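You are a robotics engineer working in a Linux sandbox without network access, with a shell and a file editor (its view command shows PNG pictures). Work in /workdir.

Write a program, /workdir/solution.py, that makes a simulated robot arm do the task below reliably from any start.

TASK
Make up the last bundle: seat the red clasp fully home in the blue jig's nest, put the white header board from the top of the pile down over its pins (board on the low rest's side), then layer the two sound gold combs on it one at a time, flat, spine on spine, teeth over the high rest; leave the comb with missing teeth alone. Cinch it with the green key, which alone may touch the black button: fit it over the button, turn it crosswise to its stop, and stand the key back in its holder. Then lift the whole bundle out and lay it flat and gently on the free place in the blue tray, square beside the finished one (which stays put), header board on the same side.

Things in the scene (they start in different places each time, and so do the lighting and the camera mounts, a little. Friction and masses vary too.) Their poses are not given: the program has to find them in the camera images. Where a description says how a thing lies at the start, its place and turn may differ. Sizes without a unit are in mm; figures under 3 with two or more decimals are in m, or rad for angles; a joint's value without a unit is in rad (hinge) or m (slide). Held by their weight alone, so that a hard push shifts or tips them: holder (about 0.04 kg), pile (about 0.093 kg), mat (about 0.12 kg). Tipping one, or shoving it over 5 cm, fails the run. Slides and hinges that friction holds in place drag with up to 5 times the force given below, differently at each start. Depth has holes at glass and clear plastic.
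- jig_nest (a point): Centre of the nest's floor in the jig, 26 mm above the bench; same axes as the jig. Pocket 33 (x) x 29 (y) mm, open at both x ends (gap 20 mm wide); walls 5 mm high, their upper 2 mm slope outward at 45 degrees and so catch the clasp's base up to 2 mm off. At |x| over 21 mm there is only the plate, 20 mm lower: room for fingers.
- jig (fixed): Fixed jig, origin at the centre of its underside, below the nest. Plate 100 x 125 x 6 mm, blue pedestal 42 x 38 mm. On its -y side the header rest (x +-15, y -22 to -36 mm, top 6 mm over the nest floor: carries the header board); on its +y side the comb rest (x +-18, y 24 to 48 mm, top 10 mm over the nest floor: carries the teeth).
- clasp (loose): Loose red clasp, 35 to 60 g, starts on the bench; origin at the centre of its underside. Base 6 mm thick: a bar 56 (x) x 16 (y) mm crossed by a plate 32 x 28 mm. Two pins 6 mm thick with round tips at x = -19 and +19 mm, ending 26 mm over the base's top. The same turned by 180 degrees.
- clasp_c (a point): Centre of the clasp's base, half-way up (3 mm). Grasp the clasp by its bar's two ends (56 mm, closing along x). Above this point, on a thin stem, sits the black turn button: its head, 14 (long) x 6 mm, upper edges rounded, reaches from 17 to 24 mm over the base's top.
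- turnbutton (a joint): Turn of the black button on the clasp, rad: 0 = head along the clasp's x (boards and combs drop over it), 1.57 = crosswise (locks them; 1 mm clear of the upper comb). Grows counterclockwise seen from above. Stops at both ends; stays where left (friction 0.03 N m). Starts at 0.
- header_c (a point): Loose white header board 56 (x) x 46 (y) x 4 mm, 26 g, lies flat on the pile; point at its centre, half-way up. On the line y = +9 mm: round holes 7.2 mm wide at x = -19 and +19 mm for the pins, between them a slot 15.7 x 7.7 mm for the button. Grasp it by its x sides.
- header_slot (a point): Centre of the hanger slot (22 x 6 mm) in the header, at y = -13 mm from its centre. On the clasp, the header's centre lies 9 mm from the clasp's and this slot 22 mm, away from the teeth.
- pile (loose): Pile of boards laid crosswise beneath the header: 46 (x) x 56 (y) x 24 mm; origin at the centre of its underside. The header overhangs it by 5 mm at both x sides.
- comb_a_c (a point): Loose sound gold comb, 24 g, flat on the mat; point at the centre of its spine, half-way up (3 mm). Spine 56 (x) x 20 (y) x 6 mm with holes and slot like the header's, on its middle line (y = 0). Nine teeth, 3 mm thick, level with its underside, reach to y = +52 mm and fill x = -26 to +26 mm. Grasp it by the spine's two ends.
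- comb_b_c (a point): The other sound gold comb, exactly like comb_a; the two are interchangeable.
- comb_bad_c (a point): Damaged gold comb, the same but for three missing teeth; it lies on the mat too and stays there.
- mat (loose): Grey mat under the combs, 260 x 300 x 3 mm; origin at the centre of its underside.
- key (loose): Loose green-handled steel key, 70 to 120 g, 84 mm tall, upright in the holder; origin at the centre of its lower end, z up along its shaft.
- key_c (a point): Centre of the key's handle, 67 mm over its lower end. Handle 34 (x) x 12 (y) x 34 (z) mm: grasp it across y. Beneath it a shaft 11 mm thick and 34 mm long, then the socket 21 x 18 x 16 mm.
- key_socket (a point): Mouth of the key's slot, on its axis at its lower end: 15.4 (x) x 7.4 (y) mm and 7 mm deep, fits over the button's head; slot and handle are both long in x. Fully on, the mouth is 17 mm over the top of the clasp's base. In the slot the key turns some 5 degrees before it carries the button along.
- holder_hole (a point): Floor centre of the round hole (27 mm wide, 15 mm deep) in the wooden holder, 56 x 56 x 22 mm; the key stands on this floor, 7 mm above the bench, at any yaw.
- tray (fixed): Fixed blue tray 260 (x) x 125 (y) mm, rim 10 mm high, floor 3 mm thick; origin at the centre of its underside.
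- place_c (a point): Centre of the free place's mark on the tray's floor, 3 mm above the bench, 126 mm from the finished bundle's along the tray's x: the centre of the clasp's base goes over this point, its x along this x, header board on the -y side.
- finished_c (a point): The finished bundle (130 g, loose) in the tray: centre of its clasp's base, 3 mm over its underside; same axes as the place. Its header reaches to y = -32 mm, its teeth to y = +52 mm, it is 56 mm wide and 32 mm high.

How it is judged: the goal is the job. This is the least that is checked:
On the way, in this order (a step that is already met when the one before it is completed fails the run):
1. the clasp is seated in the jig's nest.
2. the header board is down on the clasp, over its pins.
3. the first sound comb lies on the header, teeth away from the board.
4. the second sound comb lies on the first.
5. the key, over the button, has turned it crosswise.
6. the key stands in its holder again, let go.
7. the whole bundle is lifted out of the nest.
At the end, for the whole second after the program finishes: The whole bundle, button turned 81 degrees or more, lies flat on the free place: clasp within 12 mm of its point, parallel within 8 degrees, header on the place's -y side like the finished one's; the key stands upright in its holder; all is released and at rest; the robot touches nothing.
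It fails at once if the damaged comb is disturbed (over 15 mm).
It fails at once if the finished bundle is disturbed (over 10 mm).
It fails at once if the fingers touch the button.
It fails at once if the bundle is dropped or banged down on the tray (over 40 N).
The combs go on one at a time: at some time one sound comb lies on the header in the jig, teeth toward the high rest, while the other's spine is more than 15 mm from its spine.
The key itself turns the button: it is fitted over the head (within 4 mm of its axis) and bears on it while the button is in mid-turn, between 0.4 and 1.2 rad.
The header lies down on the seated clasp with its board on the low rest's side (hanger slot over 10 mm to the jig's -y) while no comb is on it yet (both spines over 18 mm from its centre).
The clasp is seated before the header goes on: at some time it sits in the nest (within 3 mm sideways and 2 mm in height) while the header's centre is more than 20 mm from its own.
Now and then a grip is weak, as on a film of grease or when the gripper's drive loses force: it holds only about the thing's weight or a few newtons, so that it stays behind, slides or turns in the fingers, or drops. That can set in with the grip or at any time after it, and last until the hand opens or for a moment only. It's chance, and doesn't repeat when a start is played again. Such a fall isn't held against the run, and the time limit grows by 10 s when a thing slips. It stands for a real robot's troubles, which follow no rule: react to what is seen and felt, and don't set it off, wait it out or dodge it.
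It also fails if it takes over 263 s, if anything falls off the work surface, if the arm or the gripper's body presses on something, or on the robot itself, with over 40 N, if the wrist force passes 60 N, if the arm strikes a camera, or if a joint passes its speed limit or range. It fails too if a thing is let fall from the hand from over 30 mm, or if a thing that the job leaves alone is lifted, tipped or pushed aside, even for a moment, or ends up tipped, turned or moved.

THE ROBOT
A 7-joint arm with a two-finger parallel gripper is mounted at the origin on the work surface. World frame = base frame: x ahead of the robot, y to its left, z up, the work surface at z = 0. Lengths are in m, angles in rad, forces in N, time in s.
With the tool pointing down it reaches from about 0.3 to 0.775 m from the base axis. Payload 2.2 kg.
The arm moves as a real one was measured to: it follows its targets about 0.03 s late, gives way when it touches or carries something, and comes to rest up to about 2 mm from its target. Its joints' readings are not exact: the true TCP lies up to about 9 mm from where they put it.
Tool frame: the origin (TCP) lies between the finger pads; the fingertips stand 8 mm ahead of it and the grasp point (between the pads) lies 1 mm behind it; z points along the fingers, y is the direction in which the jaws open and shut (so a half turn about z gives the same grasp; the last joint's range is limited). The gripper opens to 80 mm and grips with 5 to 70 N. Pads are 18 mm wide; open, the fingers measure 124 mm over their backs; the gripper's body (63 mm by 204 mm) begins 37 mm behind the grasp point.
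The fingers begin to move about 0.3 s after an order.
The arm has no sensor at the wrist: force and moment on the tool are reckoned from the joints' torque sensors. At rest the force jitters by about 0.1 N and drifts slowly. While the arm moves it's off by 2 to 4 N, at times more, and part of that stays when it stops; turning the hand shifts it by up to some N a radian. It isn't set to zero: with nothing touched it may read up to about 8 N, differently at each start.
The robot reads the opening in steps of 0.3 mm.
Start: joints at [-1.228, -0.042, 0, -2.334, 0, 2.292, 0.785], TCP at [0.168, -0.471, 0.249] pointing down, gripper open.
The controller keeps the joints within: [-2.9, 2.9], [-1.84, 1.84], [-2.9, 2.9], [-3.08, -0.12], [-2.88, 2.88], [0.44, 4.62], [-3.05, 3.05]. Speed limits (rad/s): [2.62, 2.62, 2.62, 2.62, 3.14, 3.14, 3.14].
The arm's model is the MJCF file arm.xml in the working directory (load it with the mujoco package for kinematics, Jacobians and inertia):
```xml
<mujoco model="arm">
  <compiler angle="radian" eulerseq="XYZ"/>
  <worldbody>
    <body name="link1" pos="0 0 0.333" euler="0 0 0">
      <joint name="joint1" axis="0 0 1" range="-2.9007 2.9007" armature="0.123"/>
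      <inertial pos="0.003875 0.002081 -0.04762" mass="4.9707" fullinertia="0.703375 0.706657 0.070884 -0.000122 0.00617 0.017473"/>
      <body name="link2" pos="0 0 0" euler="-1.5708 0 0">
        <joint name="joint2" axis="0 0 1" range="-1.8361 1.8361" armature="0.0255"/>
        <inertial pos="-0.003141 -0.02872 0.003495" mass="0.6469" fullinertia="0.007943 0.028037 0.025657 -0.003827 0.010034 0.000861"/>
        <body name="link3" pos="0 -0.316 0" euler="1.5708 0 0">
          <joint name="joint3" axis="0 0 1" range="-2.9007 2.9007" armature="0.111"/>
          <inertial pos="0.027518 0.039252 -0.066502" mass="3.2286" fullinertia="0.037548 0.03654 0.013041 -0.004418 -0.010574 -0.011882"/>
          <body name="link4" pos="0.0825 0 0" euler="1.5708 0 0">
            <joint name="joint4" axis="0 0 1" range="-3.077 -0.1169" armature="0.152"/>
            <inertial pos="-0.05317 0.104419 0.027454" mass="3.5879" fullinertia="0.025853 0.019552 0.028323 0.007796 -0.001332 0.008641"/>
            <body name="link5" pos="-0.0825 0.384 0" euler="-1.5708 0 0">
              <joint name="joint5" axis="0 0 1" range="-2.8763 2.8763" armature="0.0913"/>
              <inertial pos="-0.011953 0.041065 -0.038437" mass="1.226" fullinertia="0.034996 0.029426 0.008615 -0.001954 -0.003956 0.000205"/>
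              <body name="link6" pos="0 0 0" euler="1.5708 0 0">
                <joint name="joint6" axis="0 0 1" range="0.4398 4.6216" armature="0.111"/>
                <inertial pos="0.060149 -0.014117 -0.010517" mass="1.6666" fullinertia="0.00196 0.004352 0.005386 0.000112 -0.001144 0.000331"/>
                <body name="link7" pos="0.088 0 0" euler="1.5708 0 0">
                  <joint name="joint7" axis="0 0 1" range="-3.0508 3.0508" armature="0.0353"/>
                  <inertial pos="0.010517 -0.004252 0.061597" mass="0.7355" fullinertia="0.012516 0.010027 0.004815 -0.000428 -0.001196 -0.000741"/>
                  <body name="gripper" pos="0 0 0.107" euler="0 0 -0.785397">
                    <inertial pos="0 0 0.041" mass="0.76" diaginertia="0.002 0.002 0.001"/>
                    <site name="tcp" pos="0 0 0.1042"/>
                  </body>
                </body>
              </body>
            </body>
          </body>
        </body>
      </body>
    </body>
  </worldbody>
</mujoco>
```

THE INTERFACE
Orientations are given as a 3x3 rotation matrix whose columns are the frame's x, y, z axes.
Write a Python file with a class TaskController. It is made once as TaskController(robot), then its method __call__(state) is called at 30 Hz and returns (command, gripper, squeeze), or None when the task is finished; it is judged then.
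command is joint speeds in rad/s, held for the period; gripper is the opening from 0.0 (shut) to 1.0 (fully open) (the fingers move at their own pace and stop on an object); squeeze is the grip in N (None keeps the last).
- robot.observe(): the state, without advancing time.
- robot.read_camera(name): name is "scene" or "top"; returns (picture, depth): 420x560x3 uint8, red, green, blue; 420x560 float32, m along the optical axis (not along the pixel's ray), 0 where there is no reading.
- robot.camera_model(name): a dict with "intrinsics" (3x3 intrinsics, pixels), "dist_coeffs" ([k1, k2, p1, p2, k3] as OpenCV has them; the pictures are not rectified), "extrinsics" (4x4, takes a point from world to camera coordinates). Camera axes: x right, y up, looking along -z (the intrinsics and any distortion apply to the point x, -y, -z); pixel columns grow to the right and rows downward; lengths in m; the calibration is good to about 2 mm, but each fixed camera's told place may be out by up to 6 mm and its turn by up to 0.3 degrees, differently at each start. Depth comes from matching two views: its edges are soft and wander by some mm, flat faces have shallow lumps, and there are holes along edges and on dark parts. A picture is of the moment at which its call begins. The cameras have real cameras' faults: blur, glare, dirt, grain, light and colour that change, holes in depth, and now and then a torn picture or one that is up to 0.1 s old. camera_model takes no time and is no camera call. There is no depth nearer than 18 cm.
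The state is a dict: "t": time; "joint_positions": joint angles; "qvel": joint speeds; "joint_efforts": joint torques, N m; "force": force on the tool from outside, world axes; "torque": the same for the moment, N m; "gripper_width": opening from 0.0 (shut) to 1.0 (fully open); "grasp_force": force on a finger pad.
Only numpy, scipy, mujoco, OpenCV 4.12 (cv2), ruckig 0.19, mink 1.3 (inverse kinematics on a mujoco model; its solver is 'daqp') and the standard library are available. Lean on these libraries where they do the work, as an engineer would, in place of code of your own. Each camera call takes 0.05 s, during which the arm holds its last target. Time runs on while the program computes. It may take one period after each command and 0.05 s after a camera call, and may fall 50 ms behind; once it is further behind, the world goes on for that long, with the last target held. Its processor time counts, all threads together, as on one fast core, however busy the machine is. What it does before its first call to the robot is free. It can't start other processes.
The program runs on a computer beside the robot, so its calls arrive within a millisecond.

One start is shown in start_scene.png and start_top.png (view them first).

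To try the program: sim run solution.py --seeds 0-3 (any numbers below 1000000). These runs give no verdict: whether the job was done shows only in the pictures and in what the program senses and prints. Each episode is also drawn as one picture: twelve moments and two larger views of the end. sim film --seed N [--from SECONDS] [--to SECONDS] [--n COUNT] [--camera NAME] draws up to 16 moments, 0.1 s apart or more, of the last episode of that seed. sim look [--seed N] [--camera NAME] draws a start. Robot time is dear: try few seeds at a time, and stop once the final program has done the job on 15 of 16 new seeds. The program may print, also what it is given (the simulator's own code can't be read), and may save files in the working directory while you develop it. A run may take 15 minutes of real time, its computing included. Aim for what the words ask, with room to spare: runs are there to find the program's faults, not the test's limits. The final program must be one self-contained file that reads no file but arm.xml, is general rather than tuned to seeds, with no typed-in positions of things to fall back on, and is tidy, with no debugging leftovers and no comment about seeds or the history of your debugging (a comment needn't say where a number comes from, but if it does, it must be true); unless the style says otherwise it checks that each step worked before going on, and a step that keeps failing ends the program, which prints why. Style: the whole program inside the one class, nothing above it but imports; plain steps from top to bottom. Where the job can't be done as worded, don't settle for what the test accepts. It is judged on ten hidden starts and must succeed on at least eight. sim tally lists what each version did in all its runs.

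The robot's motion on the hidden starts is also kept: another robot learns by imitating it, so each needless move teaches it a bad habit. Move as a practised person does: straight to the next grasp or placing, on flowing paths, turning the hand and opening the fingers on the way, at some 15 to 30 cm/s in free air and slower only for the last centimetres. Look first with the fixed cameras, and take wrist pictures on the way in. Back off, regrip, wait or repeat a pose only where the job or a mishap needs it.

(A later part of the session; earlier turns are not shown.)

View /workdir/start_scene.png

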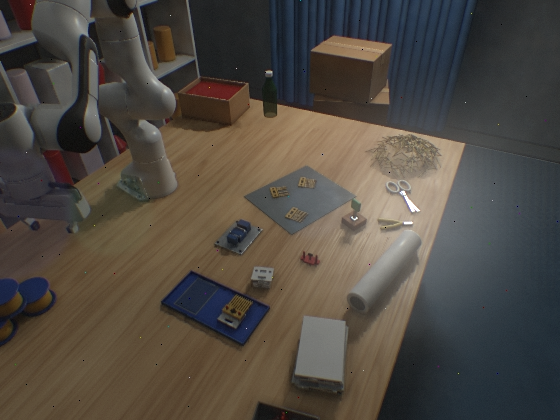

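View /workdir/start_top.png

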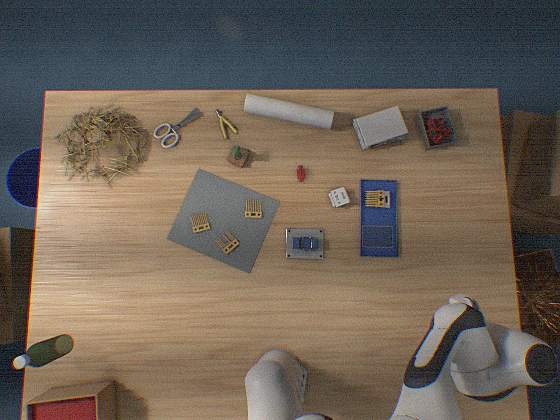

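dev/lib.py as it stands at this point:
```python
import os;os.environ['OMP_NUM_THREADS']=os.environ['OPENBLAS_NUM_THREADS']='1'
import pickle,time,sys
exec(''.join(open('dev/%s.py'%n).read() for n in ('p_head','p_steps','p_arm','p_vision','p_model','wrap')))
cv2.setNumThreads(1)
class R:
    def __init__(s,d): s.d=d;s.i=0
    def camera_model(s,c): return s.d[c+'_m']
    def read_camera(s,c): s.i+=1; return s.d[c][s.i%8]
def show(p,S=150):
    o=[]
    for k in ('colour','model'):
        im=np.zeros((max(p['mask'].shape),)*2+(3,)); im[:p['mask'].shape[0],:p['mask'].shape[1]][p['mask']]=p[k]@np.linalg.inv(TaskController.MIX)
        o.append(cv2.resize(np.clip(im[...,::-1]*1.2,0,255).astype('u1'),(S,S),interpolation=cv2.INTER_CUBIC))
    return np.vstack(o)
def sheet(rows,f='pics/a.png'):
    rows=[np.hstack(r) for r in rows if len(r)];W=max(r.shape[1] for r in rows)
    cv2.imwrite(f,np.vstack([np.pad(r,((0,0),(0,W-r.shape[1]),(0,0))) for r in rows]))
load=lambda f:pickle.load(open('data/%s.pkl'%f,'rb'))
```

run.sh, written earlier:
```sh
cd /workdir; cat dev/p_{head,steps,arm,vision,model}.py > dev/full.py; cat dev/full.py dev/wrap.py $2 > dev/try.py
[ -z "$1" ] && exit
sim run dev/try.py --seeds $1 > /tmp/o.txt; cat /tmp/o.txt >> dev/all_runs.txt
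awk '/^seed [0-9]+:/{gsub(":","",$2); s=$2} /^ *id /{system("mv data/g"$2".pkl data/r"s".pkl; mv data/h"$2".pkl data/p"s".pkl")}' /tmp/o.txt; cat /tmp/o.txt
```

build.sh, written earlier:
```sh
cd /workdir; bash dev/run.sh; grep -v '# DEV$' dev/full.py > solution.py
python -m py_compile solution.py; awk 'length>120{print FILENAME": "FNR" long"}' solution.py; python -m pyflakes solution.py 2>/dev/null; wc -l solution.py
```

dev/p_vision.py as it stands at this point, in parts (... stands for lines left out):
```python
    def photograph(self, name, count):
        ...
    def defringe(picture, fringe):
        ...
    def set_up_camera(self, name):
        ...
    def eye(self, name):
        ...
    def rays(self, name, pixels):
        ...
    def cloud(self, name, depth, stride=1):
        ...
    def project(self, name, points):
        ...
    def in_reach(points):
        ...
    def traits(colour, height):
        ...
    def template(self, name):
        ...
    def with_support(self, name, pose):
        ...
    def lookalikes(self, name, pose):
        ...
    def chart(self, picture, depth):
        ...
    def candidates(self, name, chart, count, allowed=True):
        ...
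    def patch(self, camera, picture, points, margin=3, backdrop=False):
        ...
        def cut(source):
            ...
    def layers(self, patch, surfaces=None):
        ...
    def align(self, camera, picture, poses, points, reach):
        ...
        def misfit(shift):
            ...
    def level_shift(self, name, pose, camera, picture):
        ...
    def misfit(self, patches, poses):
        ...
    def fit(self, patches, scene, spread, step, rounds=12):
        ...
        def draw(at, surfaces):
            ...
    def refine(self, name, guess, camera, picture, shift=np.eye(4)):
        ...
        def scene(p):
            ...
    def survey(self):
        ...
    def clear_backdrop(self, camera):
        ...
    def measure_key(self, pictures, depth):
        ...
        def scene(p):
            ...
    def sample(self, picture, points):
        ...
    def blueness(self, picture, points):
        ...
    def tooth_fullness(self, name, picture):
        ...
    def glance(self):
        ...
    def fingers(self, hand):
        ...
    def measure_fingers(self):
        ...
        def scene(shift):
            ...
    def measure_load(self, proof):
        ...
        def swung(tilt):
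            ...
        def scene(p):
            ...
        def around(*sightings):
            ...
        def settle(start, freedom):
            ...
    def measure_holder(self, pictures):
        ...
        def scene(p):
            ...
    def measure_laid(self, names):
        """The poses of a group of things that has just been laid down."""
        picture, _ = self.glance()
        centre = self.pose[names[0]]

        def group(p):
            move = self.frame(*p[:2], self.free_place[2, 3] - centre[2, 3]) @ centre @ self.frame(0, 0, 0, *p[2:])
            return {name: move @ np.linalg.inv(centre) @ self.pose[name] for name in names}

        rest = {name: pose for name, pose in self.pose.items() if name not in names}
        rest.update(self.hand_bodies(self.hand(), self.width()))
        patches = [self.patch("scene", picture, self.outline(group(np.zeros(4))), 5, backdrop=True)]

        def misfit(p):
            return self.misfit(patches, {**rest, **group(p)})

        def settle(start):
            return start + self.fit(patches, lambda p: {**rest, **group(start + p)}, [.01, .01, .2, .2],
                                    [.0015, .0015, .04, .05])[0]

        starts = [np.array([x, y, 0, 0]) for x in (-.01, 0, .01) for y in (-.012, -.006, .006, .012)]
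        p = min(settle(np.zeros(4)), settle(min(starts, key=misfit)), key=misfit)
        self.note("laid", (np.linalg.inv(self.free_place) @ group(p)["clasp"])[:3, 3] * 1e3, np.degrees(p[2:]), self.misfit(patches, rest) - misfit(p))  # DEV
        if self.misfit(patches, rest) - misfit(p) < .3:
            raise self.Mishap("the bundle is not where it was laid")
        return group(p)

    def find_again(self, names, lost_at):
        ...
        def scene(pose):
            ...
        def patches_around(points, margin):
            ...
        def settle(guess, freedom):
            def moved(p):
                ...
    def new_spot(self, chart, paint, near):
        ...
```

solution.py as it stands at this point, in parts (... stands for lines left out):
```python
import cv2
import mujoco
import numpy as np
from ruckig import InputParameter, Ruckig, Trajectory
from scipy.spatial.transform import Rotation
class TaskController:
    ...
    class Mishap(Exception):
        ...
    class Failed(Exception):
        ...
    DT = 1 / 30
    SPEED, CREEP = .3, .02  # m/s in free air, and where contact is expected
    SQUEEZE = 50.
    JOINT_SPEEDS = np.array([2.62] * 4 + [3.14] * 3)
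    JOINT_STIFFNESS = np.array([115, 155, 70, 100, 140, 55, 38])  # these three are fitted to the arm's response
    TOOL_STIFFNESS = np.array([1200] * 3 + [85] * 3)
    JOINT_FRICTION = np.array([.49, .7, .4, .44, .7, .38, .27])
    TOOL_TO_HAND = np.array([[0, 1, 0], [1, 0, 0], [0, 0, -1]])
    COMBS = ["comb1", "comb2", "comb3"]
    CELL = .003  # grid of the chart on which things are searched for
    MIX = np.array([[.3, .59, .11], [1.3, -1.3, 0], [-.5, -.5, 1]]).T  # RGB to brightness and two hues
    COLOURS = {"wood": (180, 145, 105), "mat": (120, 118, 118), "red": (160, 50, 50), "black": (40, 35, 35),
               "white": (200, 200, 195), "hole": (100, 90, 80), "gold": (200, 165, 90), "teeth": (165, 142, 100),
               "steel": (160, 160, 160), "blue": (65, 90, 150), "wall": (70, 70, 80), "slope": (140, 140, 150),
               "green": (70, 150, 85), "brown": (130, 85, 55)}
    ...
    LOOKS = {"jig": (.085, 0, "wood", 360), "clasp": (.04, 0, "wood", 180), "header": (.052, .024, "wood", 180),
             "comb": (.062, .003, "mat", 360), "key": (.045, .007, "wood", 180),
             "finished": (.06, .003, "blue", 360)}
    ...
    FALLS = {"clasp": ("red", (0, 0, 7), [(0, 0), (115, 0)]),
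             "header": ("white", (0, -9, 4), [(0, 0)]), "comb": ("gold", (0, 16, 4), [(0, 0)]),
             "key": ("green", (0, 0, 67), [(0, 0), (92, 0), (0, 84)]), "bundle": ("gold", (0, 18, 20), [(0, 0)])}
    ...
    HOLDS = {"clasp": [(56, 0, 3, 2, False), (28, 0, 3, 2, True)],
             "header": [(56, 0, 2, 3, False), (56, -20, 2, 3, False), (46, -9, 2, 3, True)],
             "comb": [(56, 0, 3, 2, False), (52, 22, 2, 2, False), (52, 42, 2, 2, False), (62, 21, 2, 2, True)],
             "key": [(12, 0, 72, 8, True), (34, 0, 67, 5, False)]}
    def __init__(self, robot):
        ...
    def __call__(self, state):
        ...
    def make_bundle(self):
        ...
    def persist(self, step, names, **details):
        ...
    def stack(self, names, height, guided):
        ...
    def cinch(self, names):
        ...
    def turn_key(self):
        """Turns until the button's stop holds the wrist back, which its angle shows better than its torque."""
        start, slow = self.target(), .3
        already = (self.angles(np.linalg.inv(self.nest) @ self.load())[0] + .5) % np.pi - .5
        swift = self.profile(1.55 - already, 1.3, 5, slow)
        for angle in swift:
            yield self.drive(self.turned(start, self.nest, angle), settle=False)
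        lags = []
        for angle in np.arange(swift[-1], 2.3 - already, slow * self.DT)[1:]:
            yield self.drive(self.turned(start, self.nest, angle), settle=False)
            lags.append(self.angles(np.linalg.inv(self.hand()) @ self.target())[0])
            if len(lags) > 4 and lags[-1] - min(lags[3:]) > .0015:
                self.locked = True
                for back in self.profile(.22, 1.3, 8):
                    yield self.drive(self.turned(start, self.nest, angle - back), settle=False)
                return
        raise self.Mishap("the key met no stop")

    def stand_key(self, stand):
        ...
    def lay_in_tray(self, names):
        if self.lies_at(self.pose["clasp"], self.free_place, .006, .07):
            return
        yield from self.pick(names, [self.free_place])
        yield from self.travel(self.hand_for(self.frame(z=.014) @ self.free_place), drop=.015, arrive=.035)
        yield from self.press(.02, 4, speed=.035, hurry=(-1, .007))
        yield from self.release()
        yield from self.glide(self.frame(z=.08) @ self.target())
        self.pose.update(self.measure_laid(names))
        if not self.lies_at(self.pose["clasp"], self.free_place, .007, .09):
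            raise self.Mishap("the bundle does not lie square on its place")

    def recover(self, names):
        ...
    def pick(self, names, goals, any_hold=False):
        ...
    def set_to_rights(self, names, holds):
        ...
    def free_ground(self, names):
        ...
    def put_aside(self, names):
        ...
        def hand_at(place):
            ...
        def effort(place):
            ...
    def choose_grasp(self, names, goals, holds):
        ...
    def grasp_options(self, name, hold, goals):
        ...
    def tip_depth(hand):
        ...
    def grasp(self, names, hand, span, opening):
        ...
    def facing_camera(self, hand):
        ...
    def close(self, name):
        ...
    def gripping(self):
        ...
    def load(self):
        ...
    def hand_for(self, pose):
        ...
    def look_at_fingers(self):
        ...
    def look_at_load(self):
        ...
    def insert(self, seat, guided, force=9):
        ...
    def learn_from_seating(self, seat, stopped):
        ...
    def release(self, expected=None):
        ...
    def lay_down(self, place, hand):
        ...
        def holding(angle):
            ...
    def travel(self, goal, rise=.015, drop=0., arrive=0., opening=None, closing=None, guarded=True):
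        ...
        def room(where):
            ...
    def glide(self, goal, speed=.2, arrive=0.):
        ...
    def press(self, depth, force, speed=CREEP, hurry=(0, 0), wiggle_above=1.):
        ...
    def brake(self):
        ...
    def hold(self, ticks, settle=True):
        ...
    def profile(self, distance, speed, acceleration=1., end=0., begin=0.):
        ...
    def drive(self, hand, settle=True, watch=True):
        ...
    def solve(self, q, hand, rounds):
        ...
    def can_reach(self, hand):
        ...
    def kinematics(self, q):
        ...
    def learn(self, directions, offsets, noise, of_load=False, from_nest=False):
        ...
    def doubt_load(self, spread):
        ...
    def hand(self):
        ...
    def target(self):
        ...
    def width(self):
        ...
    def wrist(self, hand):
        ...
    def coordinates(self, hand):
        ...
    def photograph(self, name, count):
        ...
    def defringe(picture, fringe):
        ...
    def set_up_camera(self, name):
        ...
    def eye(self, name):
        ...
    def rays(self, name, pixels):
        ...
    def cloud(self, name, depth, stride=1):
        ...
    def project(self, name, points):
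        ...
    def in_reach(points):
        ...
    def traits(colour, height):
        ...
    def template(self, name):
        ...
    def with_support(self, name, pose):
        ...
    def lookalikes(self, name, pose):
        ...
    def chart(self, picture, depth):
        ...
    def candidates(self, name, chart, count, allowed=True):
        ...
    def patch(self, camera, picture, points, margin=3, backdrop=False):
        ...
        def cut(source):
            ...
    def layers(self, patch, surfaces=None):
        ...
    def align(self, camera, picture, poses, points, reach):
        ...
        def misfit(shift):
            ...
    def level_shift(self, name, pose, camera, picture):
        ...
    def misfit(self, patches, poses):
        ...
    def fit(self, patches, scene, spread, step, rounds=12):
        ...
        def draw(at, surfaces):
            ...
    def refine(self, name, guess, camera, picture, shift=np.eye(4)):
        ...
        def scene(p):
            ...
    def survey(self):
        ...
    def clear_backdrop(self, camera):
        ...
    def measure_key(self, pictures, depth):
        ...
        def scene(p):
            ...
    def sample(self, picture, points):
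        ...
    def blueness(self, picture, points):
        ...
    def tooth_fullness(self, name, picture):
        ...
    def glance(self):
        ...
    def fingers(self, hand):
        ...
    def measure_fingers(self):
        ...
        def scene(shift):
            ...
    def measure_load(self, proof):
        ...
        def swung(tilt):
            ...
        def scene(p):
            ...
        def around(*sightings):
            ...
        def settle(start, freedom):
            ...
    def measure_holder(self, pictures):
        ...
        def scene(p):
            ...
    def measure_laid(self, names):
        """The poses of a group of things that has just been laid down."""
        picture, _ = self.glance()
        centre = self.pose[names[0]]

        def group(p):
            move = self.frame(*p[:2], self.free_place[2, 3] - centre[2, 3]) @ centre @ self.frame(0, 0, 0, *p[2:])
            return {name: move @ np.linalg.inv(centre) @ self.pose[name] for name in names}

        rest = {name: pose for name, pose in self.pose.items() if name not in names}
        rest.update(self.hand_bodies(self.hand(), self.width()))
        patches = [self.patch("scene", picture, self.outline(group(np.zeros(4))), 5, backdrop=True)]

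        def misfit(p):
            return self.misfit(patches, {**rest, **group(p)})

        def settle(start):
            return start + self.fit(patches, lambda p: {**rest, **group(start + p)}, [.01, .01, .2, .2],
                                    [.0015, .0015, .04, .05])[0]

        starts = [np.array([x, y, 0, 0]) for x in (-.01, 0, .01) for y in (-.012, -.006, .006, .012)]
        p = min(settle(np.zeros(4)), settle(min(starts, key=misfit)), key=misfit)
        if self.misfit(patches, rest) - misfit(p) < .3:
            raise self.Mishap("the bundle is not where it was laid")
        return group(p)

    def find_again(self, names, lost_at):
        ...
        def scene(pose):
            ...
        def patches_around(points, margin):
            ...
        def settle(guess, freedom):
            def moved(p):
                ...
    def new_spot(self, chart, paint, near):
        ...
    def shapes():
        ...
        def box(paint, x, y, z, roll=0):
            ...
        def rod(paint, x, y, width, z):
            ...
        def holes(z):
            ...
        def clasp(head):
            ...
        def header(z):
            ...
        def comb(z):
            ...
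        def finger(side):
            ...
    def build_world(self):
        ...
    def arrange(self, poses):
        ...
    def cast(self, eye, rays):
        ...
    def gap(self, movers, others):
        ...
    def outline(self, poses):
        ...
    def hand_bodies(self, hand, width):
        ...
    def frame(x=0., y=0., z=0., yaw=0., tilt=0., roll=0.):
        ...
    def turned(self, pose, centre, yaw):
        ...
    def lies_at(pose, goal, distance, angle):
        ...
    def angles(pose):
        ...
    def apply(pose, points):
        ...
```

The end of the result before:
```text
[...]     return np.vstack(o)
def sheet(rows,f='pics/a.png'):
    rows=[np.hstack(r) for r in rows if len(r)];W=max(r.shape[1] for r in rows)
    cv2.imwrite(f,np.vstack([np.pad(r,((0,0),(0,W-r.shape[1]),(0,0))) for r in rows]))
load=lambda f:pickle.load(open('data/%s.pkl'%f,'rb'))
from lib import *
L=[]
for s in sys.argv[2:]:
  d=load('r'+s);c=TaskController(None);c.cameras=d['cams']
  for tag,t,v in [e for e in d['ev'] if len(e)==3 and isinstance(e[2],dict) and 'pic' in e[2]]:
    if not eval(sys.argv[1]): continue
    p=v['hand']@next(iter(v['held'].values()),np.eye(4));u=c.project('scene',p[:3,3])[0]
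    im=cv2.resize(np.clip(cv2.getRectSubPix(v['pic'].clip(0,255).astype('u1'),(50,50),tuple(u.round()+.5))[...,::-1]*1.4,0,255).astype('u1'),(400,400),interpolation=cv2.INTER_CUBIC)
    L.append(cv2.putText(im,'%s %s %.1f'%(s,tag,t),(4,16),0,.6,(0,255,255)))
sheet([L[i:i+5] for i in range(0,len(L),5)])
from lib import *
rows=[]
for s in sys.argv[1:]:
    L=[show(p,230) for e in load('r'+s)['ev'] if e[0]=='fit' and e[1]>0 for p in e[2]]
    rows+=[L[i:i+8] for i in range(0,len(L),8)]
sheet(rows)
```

```bash
cd /workdir && ls -la data/r*.pkl | awk '{print $6,$7,$8,$9}' | tr '\n' ';'; cat > dev/t_laid.py <<'E'
from lib import *
L=[]
for s in (1,5,6,7,8,9,11):
    d=load('r%d'%s);ev=d['ev']
    i=[k for k,e in enumerate(ev) if e[0]=='laid']
    if not i: continue
    v=[e for e in ev[:i[-1]] if len(e)==3 and isinstance(e[2],dict) and 'pic' in e[2]][-1][2]
    c=TaskController(None);c.cameras=d['cams'];c.state=v['state'];c.pose=dict(v['pose']);c.error=v['error'][:16]
    f=c.pose['finished'];c.free_place=min((f@c.frame(x) for x in(-.126,.126)),key=lambda p:np.linalg.norm((p-c.pose['clasp'])[:3,3]))
    names=['clasp']+[n for n in c.pose if n!='clasp' and np.linalg.norm((c.pose[n]-c.pose['clasp'])[:2,3])<.01]
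    c.glance=lambda:(v['pic'].astype('f4'),None)
    m=np.linalg.inv(c.free_place)@c.pose['clasp']
    print(s,names,'believed',m[:3,3]*1e3,np.degrees(c.angles(m)))
    c.measure_laid(names)
    L+=[show(e[2][0],260) for e in c.ev if e[0]=='fit'][:1]
sheet([L])
E
python dev/t_laid.py
```

View /workdir/pics/a.png

```text
Jan 6 07:52 data/r0.pkl;Jan 6 08:00 data/r1.pkl;Jan 6 07:44 data/r10.pkl;Jan 6 09:05 data/r11.pkl;Jan 6 08:22 data/r12.pkl;Jan 6 08:37 data/r13.pkl;Jan 6 09:13 data/r14.pkl;Jan 6 09:11 data/r15.pkl;Jan 6 07:52 data/r2.pkl;Jan 6 07:51 data/r3.pkl;Jan 6 07:37 data/r4.pkl;Jan 6 08:04 data/r5.pkl;Jan 6 08:04 data/r6.pkl;Jan 6 08:05 data/r7.pkl;Jan 6 08:04 data/r8.pkl;Jan 6 08:09 data/r9.pkl;1 ['clasp', 'header', 'comb1', 'comb3'] believed [ 0.99 -0.57 -0.47] [ 0.04 -0.09 -0.1 ]
56.97 laid [-1.14 -4.2   0.  ] [ 1.81 -4.12] 1.0503
5 ['clasp', 'header', 'comb3', 'comb1'] believed [ 0.55 -0.41 -0.21] [-0.   -0.02 -0.05]
56.03 laid [ 1.41 -1.86 -0.  ] [ 2.47 -2.35] 0.7148
6 ['clasp', 'header', 'comb1', 'comb3'] believed [ 0.52 -0.65 -0.41] [ 0.04 -0.09 -0.02]
53.81 laid [-0.87 -2.22  0.  ] [ 1.76 -5.17] 0.8687
7 ['clasp', 'header', 'comb1', 'comb2'] believed [ 0.87 -0.49  0.14] [ 0.05 -0.11 -0.12]
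53.06 laid [-1.36 -4.87 -0.  ] [ 1.64 -5.12] 1.1179
8 ['clasp', 'header', 'comb1', 'comb3'] believed [ 0.37 -0.12  0.05] [ 0.07 -0.02  0.04]
52.23 laid [ 0.71 -1.76 -0.  ] [ 0.53 -4.38] 1.1429
9 ['clasp', 'header', 'comb2', 'comb1'] believed [ 0.47 -0.08 -0.9 ] [0.1  0.01 0.06]
51.99 laid [ 1.21  0.74 -0.  ] [ 1.92 -3.07] 1.1512
11 ['clasp', 'header', 'comb3', 'comb1'] believed [ 0.27 -0.27 -1.5 ] [-0.03 -0.01  0.06]
122.29 laid [-0.44 -0.35  0.  ] [ 0.36 -1.74] 0.9425
```

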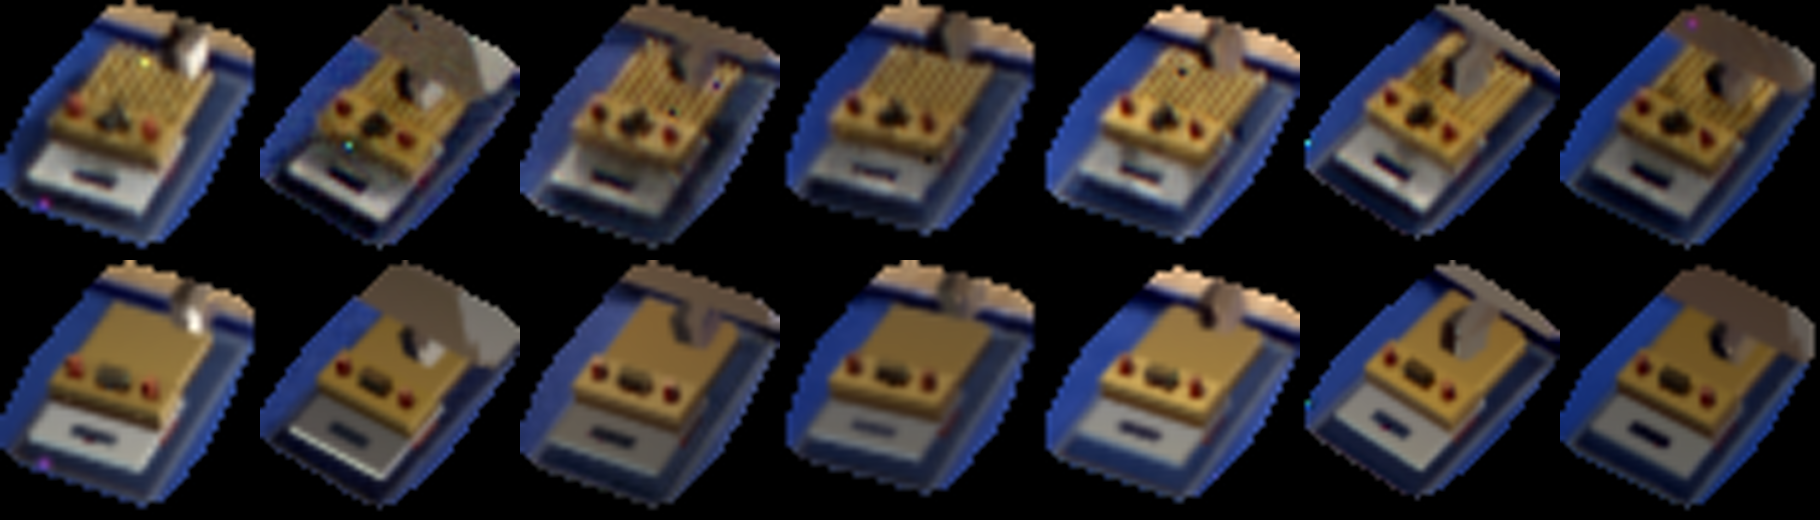

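```bash
cd /workdir && python - <<'E'
exec(open('dev/ed.py').read())
V.r('''        def settle(start):
            return start + self.fit(patches, lambda p: {**rest, **group(start + p)}, [.01, .01, .2, .2],
                                    [.0015, .0015, .04, .05])[0]
''','''        def settle(start, freedom=1e-6):
            return start + self.fit(patches, lambda p: {**rest, **group(start + p)}, [.01, .01, .2, freedom],
                                    [.0015, .0015, .04, .05])[0]
''')
V.r('''key=misfit)), key=misfit)
''','''key=misfit)), key=misfit)
        tilted = settle(p, .2)
        if abs(tilted[3]) > .14:  # less than this is just the combs sagging within their play
            p = tilted
''')
V.r("np.degrees(p[2:]), self.misfit(patches, rest)","np.degrees([*p[2:],tilted[3]]), self.misfit(patches, rest)")
S.r("self.free_place, .007, .09)","self.free_place, .008, .09)")
E
python dev/t_laid.py | grep laid
```

```bash
cd /workdir && sim film --seed 101 --from 12.5 --to 16 --n 8
```

```text
56.97 laid [-0.93 -3.83  0.  ] [ 0.79 -0.   -3.22] 1.0137
56.03 laid [ 1.58 -1.12 -0.  ] [ 2.05 -0.   -1.5 ] 0.7096
53.81 laid [-0.36 -1.17  0.  ] [ 0.17 -0.   -4.39] 0.828
53.06 laid [-1.11 -3.52  0.  ] [-0.05 -0.   -4.56] 1.0325
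52.23 laid [ 0.7  -0.33  0.  ] [-0.83 -0.   -4.24] 1.0899
51.99 laid [1.4  1.52 0.  ] [ 0.93 -0.   -1.96] 1.1303
122.29 laid [-0.71  0.55  0.  ] [-0.11 -0.   -0.41] 0.9429
```

```text
picture: /workdir/pics/part_0_101.png
```

View /workdir/pics/part_0_101.png

```bash
cd /workdir && python - <<'E'
exec(open('dev/ed.py').read())
S.r('''                self.locked = True
''','''                self.locked = True
                print(f"The button met its stop with the key turned {np.degrees(already + angle):.0f} degrees.")
''')
E
bash dev/build.sh; sim run solution.py --seeds 104-107 | sed "s/(forces smoothed.*limit)//"; sim tally | tail -3
```

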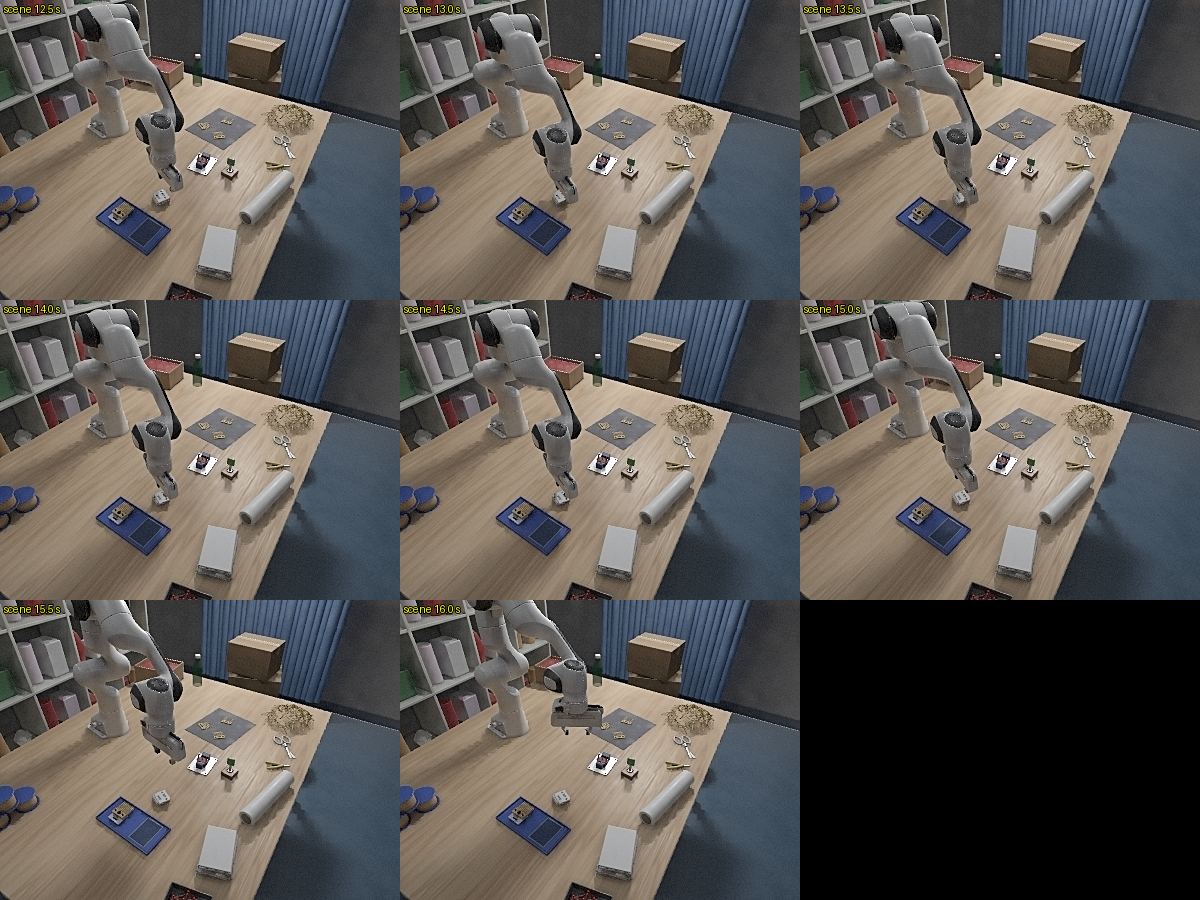

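```text
1397 solution.py
seed 104: ran (55.56 s, 2.46 s of it while the program computed)
  peaks : {'wrist_N': 12.03, 'joint_speed': 0.63}
  printed:
    The button met its stop with the key turned 112 degrees.
    The bundle lies in the tray after 53.9 s.
seed 105: ran (61.81 s, 3.74 s of it while the program computed)
  peaks : {'wrist_N': 11.37, 'joint_speed': 0.52}
  printed:
    At 29.1 s the comb1 slipped in the fingers; looking again.
    The button met its stop with the key turned 107 degrees.
    The bundle lies in the tray after 60.2 s.
seed 106: ran (60.74 s, 4.11 s of it while the program computed)
  peaks : {'wrist_N': 12.48, 'joint_speed': 0.57}
  printed:
    The button met its stop with the key turned 112 degrees.
    At 48.3 s the key does not look seated; looking again.
    The bundle lies in the tray after 59.0 s.
seed 107: ran (64.88 s, 4.85 s of it while the program computed)
  peaks : {'wrist_N': 12.2, 'joint_speed': 0.64}
  printed:
    At 29.9 s the comb2 slipped in the fingers; looking again.
    The button met its stop with the key turned 111 degrees.
    The bundle lies in the tray after 63.1 s.
seed 104 drawn, picture: /workdir/pics/film_48_104.png
seed 105 drawn, picture: /workdir/pics/film_48_105.png
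seed 106 drawn, picture: /workdir/pics/film_48_106.png
seed 107 drawn, picture: /workdir/pics/film_48_107.png
4 run
version 16, dev/try.py: 1 runs, on seeds 14; peak wrist force 5 N, highest fall 14 mm, largest shift of a thing to be left alone 0 mm
version 17, solution.py: 4 runs, on seeds 100-103; peak wrist force 13 N, highest fall 1 mm, largest shift of a thing to be left alone 0 mm
version 18, solution.py as it stands: 4 runs, on seeds 104-107; peak wrist force 12 N, highest fall 8 mm, largest shift of a thing to be left alone 0 mm
```

```bash
cd /workdir && sim film --seed 105 --from 28.2 --to 30 --n 12; sim film --seed 107 --from 29 --to 30.8 --n 12; sim film --seed 106 --from 46.5 --to 49.5 --n 12
cat > dev/ends.py <<'E'
import sys,glob,cv2,numpy as np,os
R=[]
for s in sys.argv[1:]:
    f=max(glob.glob('pics/film_*_%s.png'%s),key=os.path.getmtime);im=cv2.imread(f)
    R.append(cv2.putText(cv2.resize(np.hstack([im[770:1080,110:540],im[790:1100,660:1080]]),None,fx=1.15,fy=1.15,interpolation=cv2.INTER_CUBIC),s,(5,25),0,.8,(0,255,255),2))
cv2.imwrite('pics/a.png',np.vstack([np.hstack(R[i:i+2]) for i in range(0,len(R),2)]))
E
python dev/ends.py 104 105 106 107; ls -t pics | head -5
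```

View /workdir/pics/a.png

```text
picture: /workdir/pics/part_1_105.png
picture: /workdir/pics/part_2_107.png
picture: /workdir/pics/part_3_106.png
a.png
part_3_106.png
part_2_107.png
part_1_105.png
film_48_107.png
```

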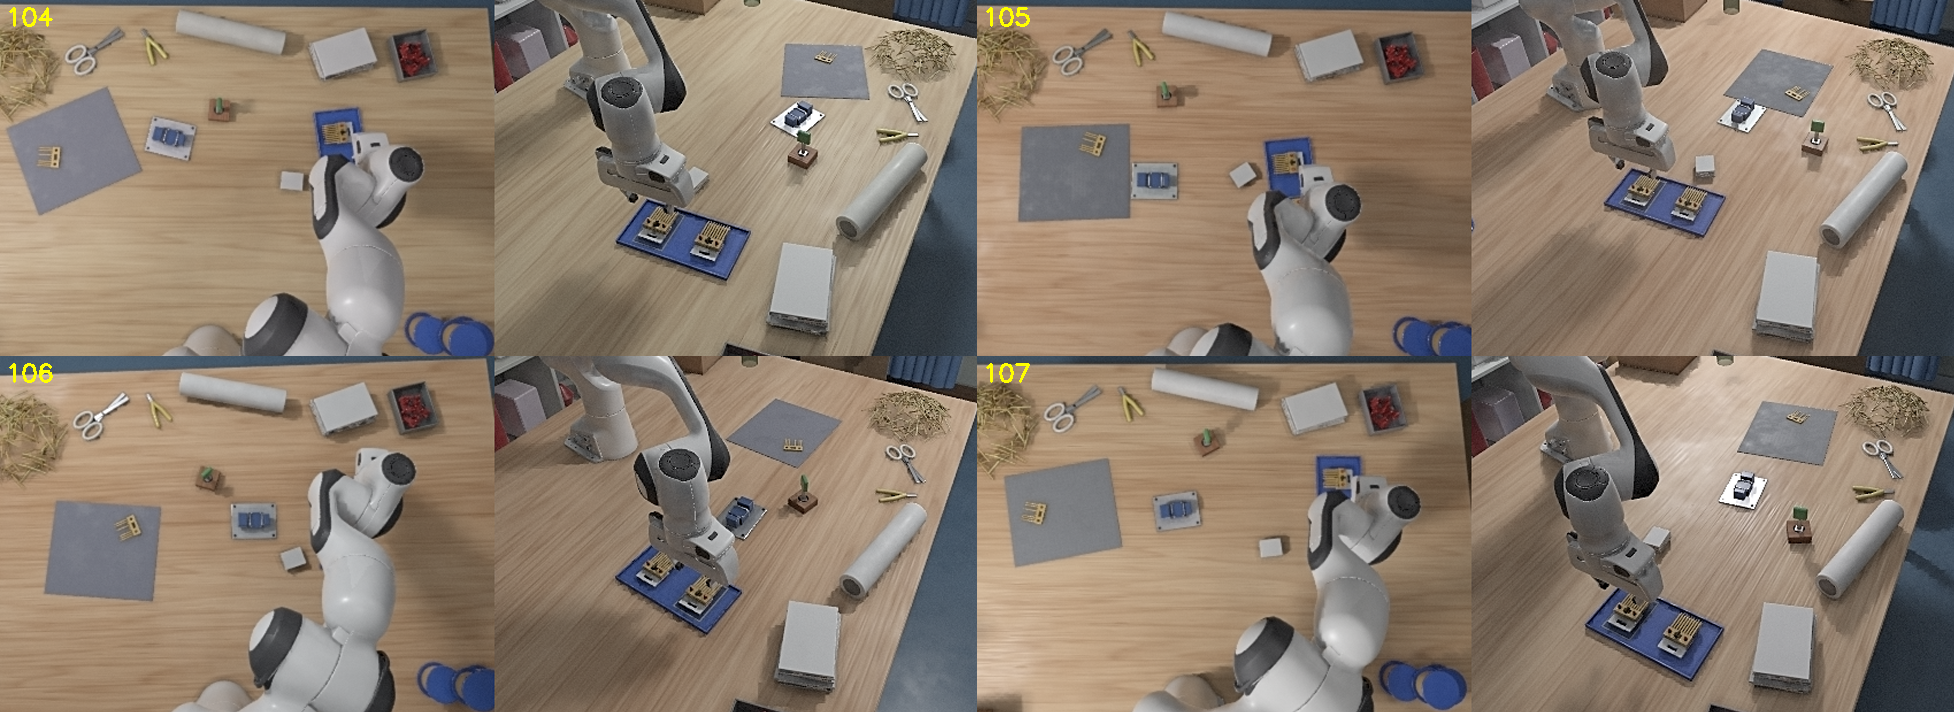

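View /workdir/pics/part_3_106.png

View /workdir/pics/part_2_107.png

```bash
cd /workdir && grep -h "check key" dev/all_runs.txt | tail -15; bash dev/run.sh 106-107
```

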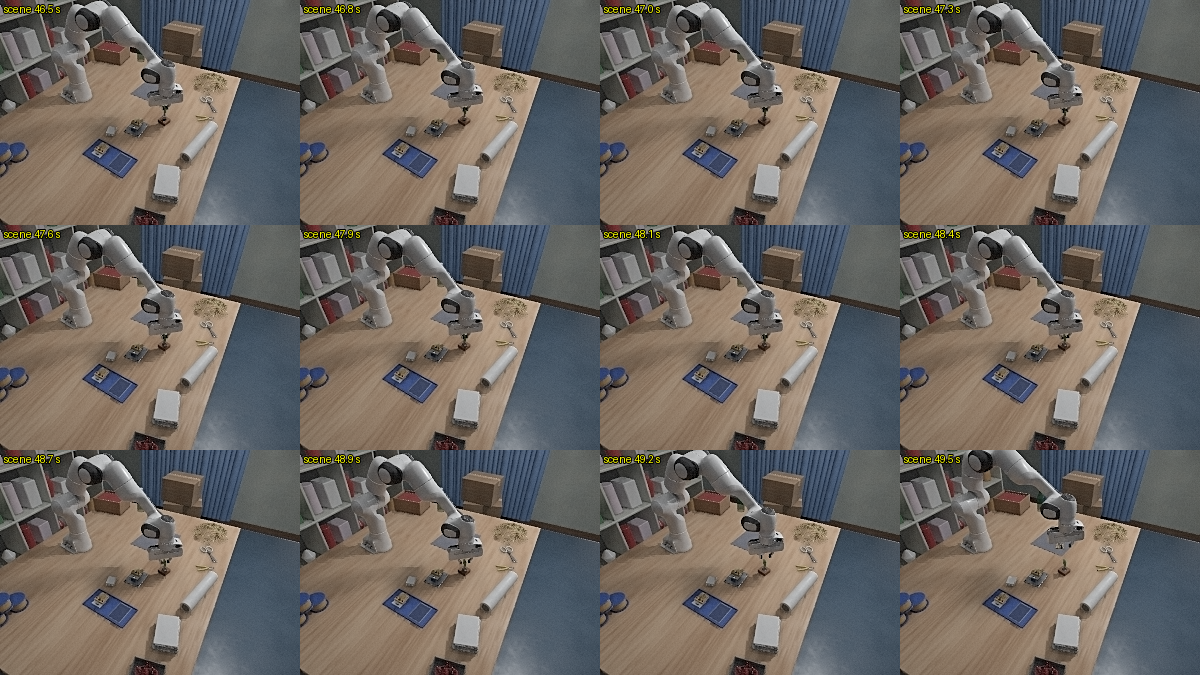

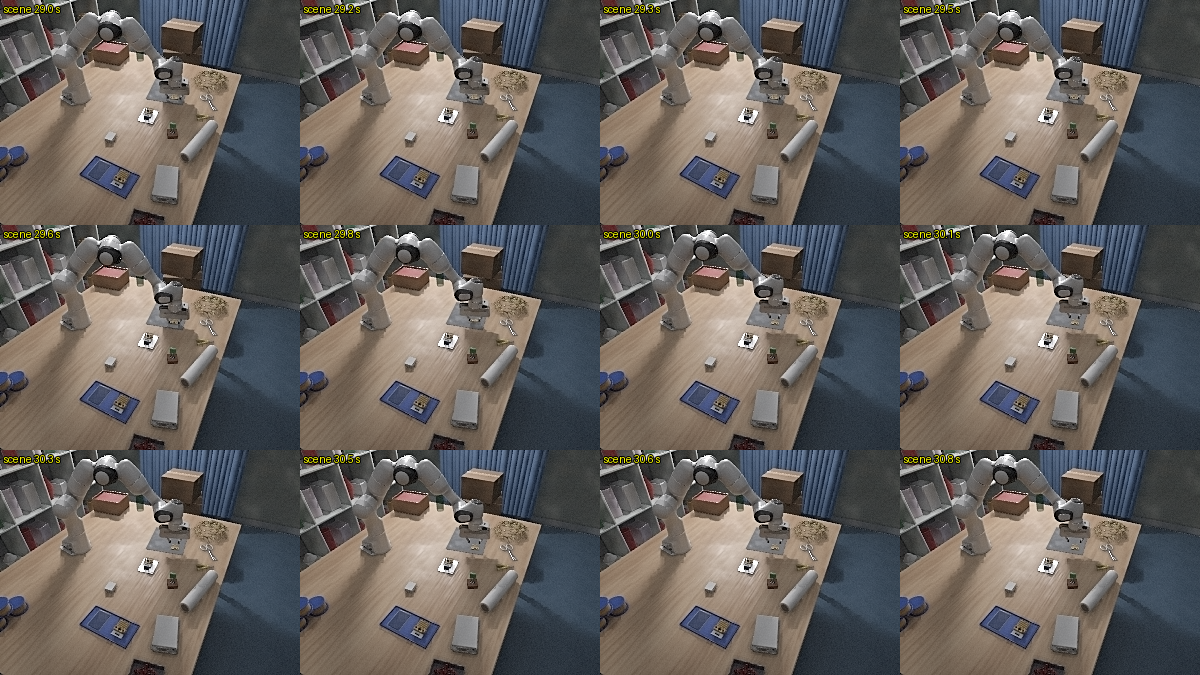

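```text
    56.87 check key [-54.01  78.4 ] -1.5263
    49.26 check key [-28.79 122.63] -1.9637
    46.07 check key [-56.52  77.49] -1.5519
    49.87 check key [-0.5  -1.53] 0
    48.64 check key [-0.7   0.48] 0
    46.81 check key [1.99 1.82] 0
    46.37 check key [1.72 0.03] 0
    45.55 check key [ 0.69 -0.  ] 0
    44.64 check key [ 1.46 -0.02] 0
    92.66 check key [ 0.7  -2.89] 0
    109.60 check key [ 0.67 -0.92] 0
    93.78 check key [0.42 0.12] 0
    105.92 check key [ 0.77 -0.45] 0
seed 106: ran (61.16 s, 4.36 s of it while the program computed)
  peaks : {'wrist_N': 13.24, 'joint_speed': 0.57}
  printed:
    11.57 insert clasp 0 0 True [-0.15  0.18  0.17]
    11.64 check clasp [ 0.86 -0.03] 0
    17.56 insert header 0 0 True [ 0.27  0.32 -0.19]
    17.62 check header [ 0.32 -0.58] 0
    26.64 insert comb1 0 0 True [ 0.22  0.33 -0.19]
    26.71 check comb1 [ 0.55 -0.24] 0
    35.11 insert comb2 0 0 True [ 0.36  0.3  -0.28]
    35.17 check comb2 [ 0.41 -0.73] 0
    41.91 insert key 0 0 True [ 0.19  0.9  -0.63]
    The button met its stop with the key turned 112 degrees.
    44.88 stop 111.7268 0.0118
    48.34 insert key 0 0 True [ 0.72 -0.15 -0.03]
    48.41 rival [ -0.53   0.7   -3.2    1.25 -26.35] 0.1035
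    48.41 check key [  7.43 -12.27] -0.4598
    At 48.8 s the key does not look seated; looking again.
    51.77 holder [0.47 0.16 0.19]
    51.77 found key None [613.8   24.9    6.33] [124.12  -0.     0.  ] 0.9904
    59.46 laid [0.38 0.51 0.  ] [ 0.88 -0.   -2.2 ] 0.9487
    The bundle lies in the tray after 59.5 s.
    id 134886
seed 107: ran (55.36 s, 3.02 s of it while the program computed)
  peaks : {'wrist_N': 13.66, 'joint_speed': 0.64}
  printed:
    11.43 insert clasp 0 0 True [ 0.26  0.63 -0.28]
    11.50 check clasp [0.38 0.6 ] 0
    18.27 insert header 0 0 True [ 0.07  0.06 -0.08]
    18.34 check header [ 0.41 -0.59] 0
    26.13 insert comb1 0 0 True [0.65 0.39 0.64]
    26.20 check comb1 [ 0.75 -0.52] 0
    33.42 insert comb2 0 0 True [ 1.09  0.41 -0.17]
    33.49 check comb2 [ 0.91 -1.37] 0
    39.82 insert key 0 0 True [ 0.24  0.14 -0.4 ]
    The button met its stop with the key turned 111 degrees.
    42.75 stop 111.1538 0.0118
    46.38 insert key 0 0 True [ 0.47 -0.1  -0.06]
    46.45 check key [0.7  0.93] 0
    53.58 laid [0.21 1.98 0.  ] [ 1.04 -0.   -4.65] 0.8162
    The bundle lies in the tray after 53.6 s.
    id 239039
seed 106 drawn, picture: /workdir/pics/film_50_106.png
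seed 107 drawn, picture: /workdir/pics/film_50_107.png
2 run
```

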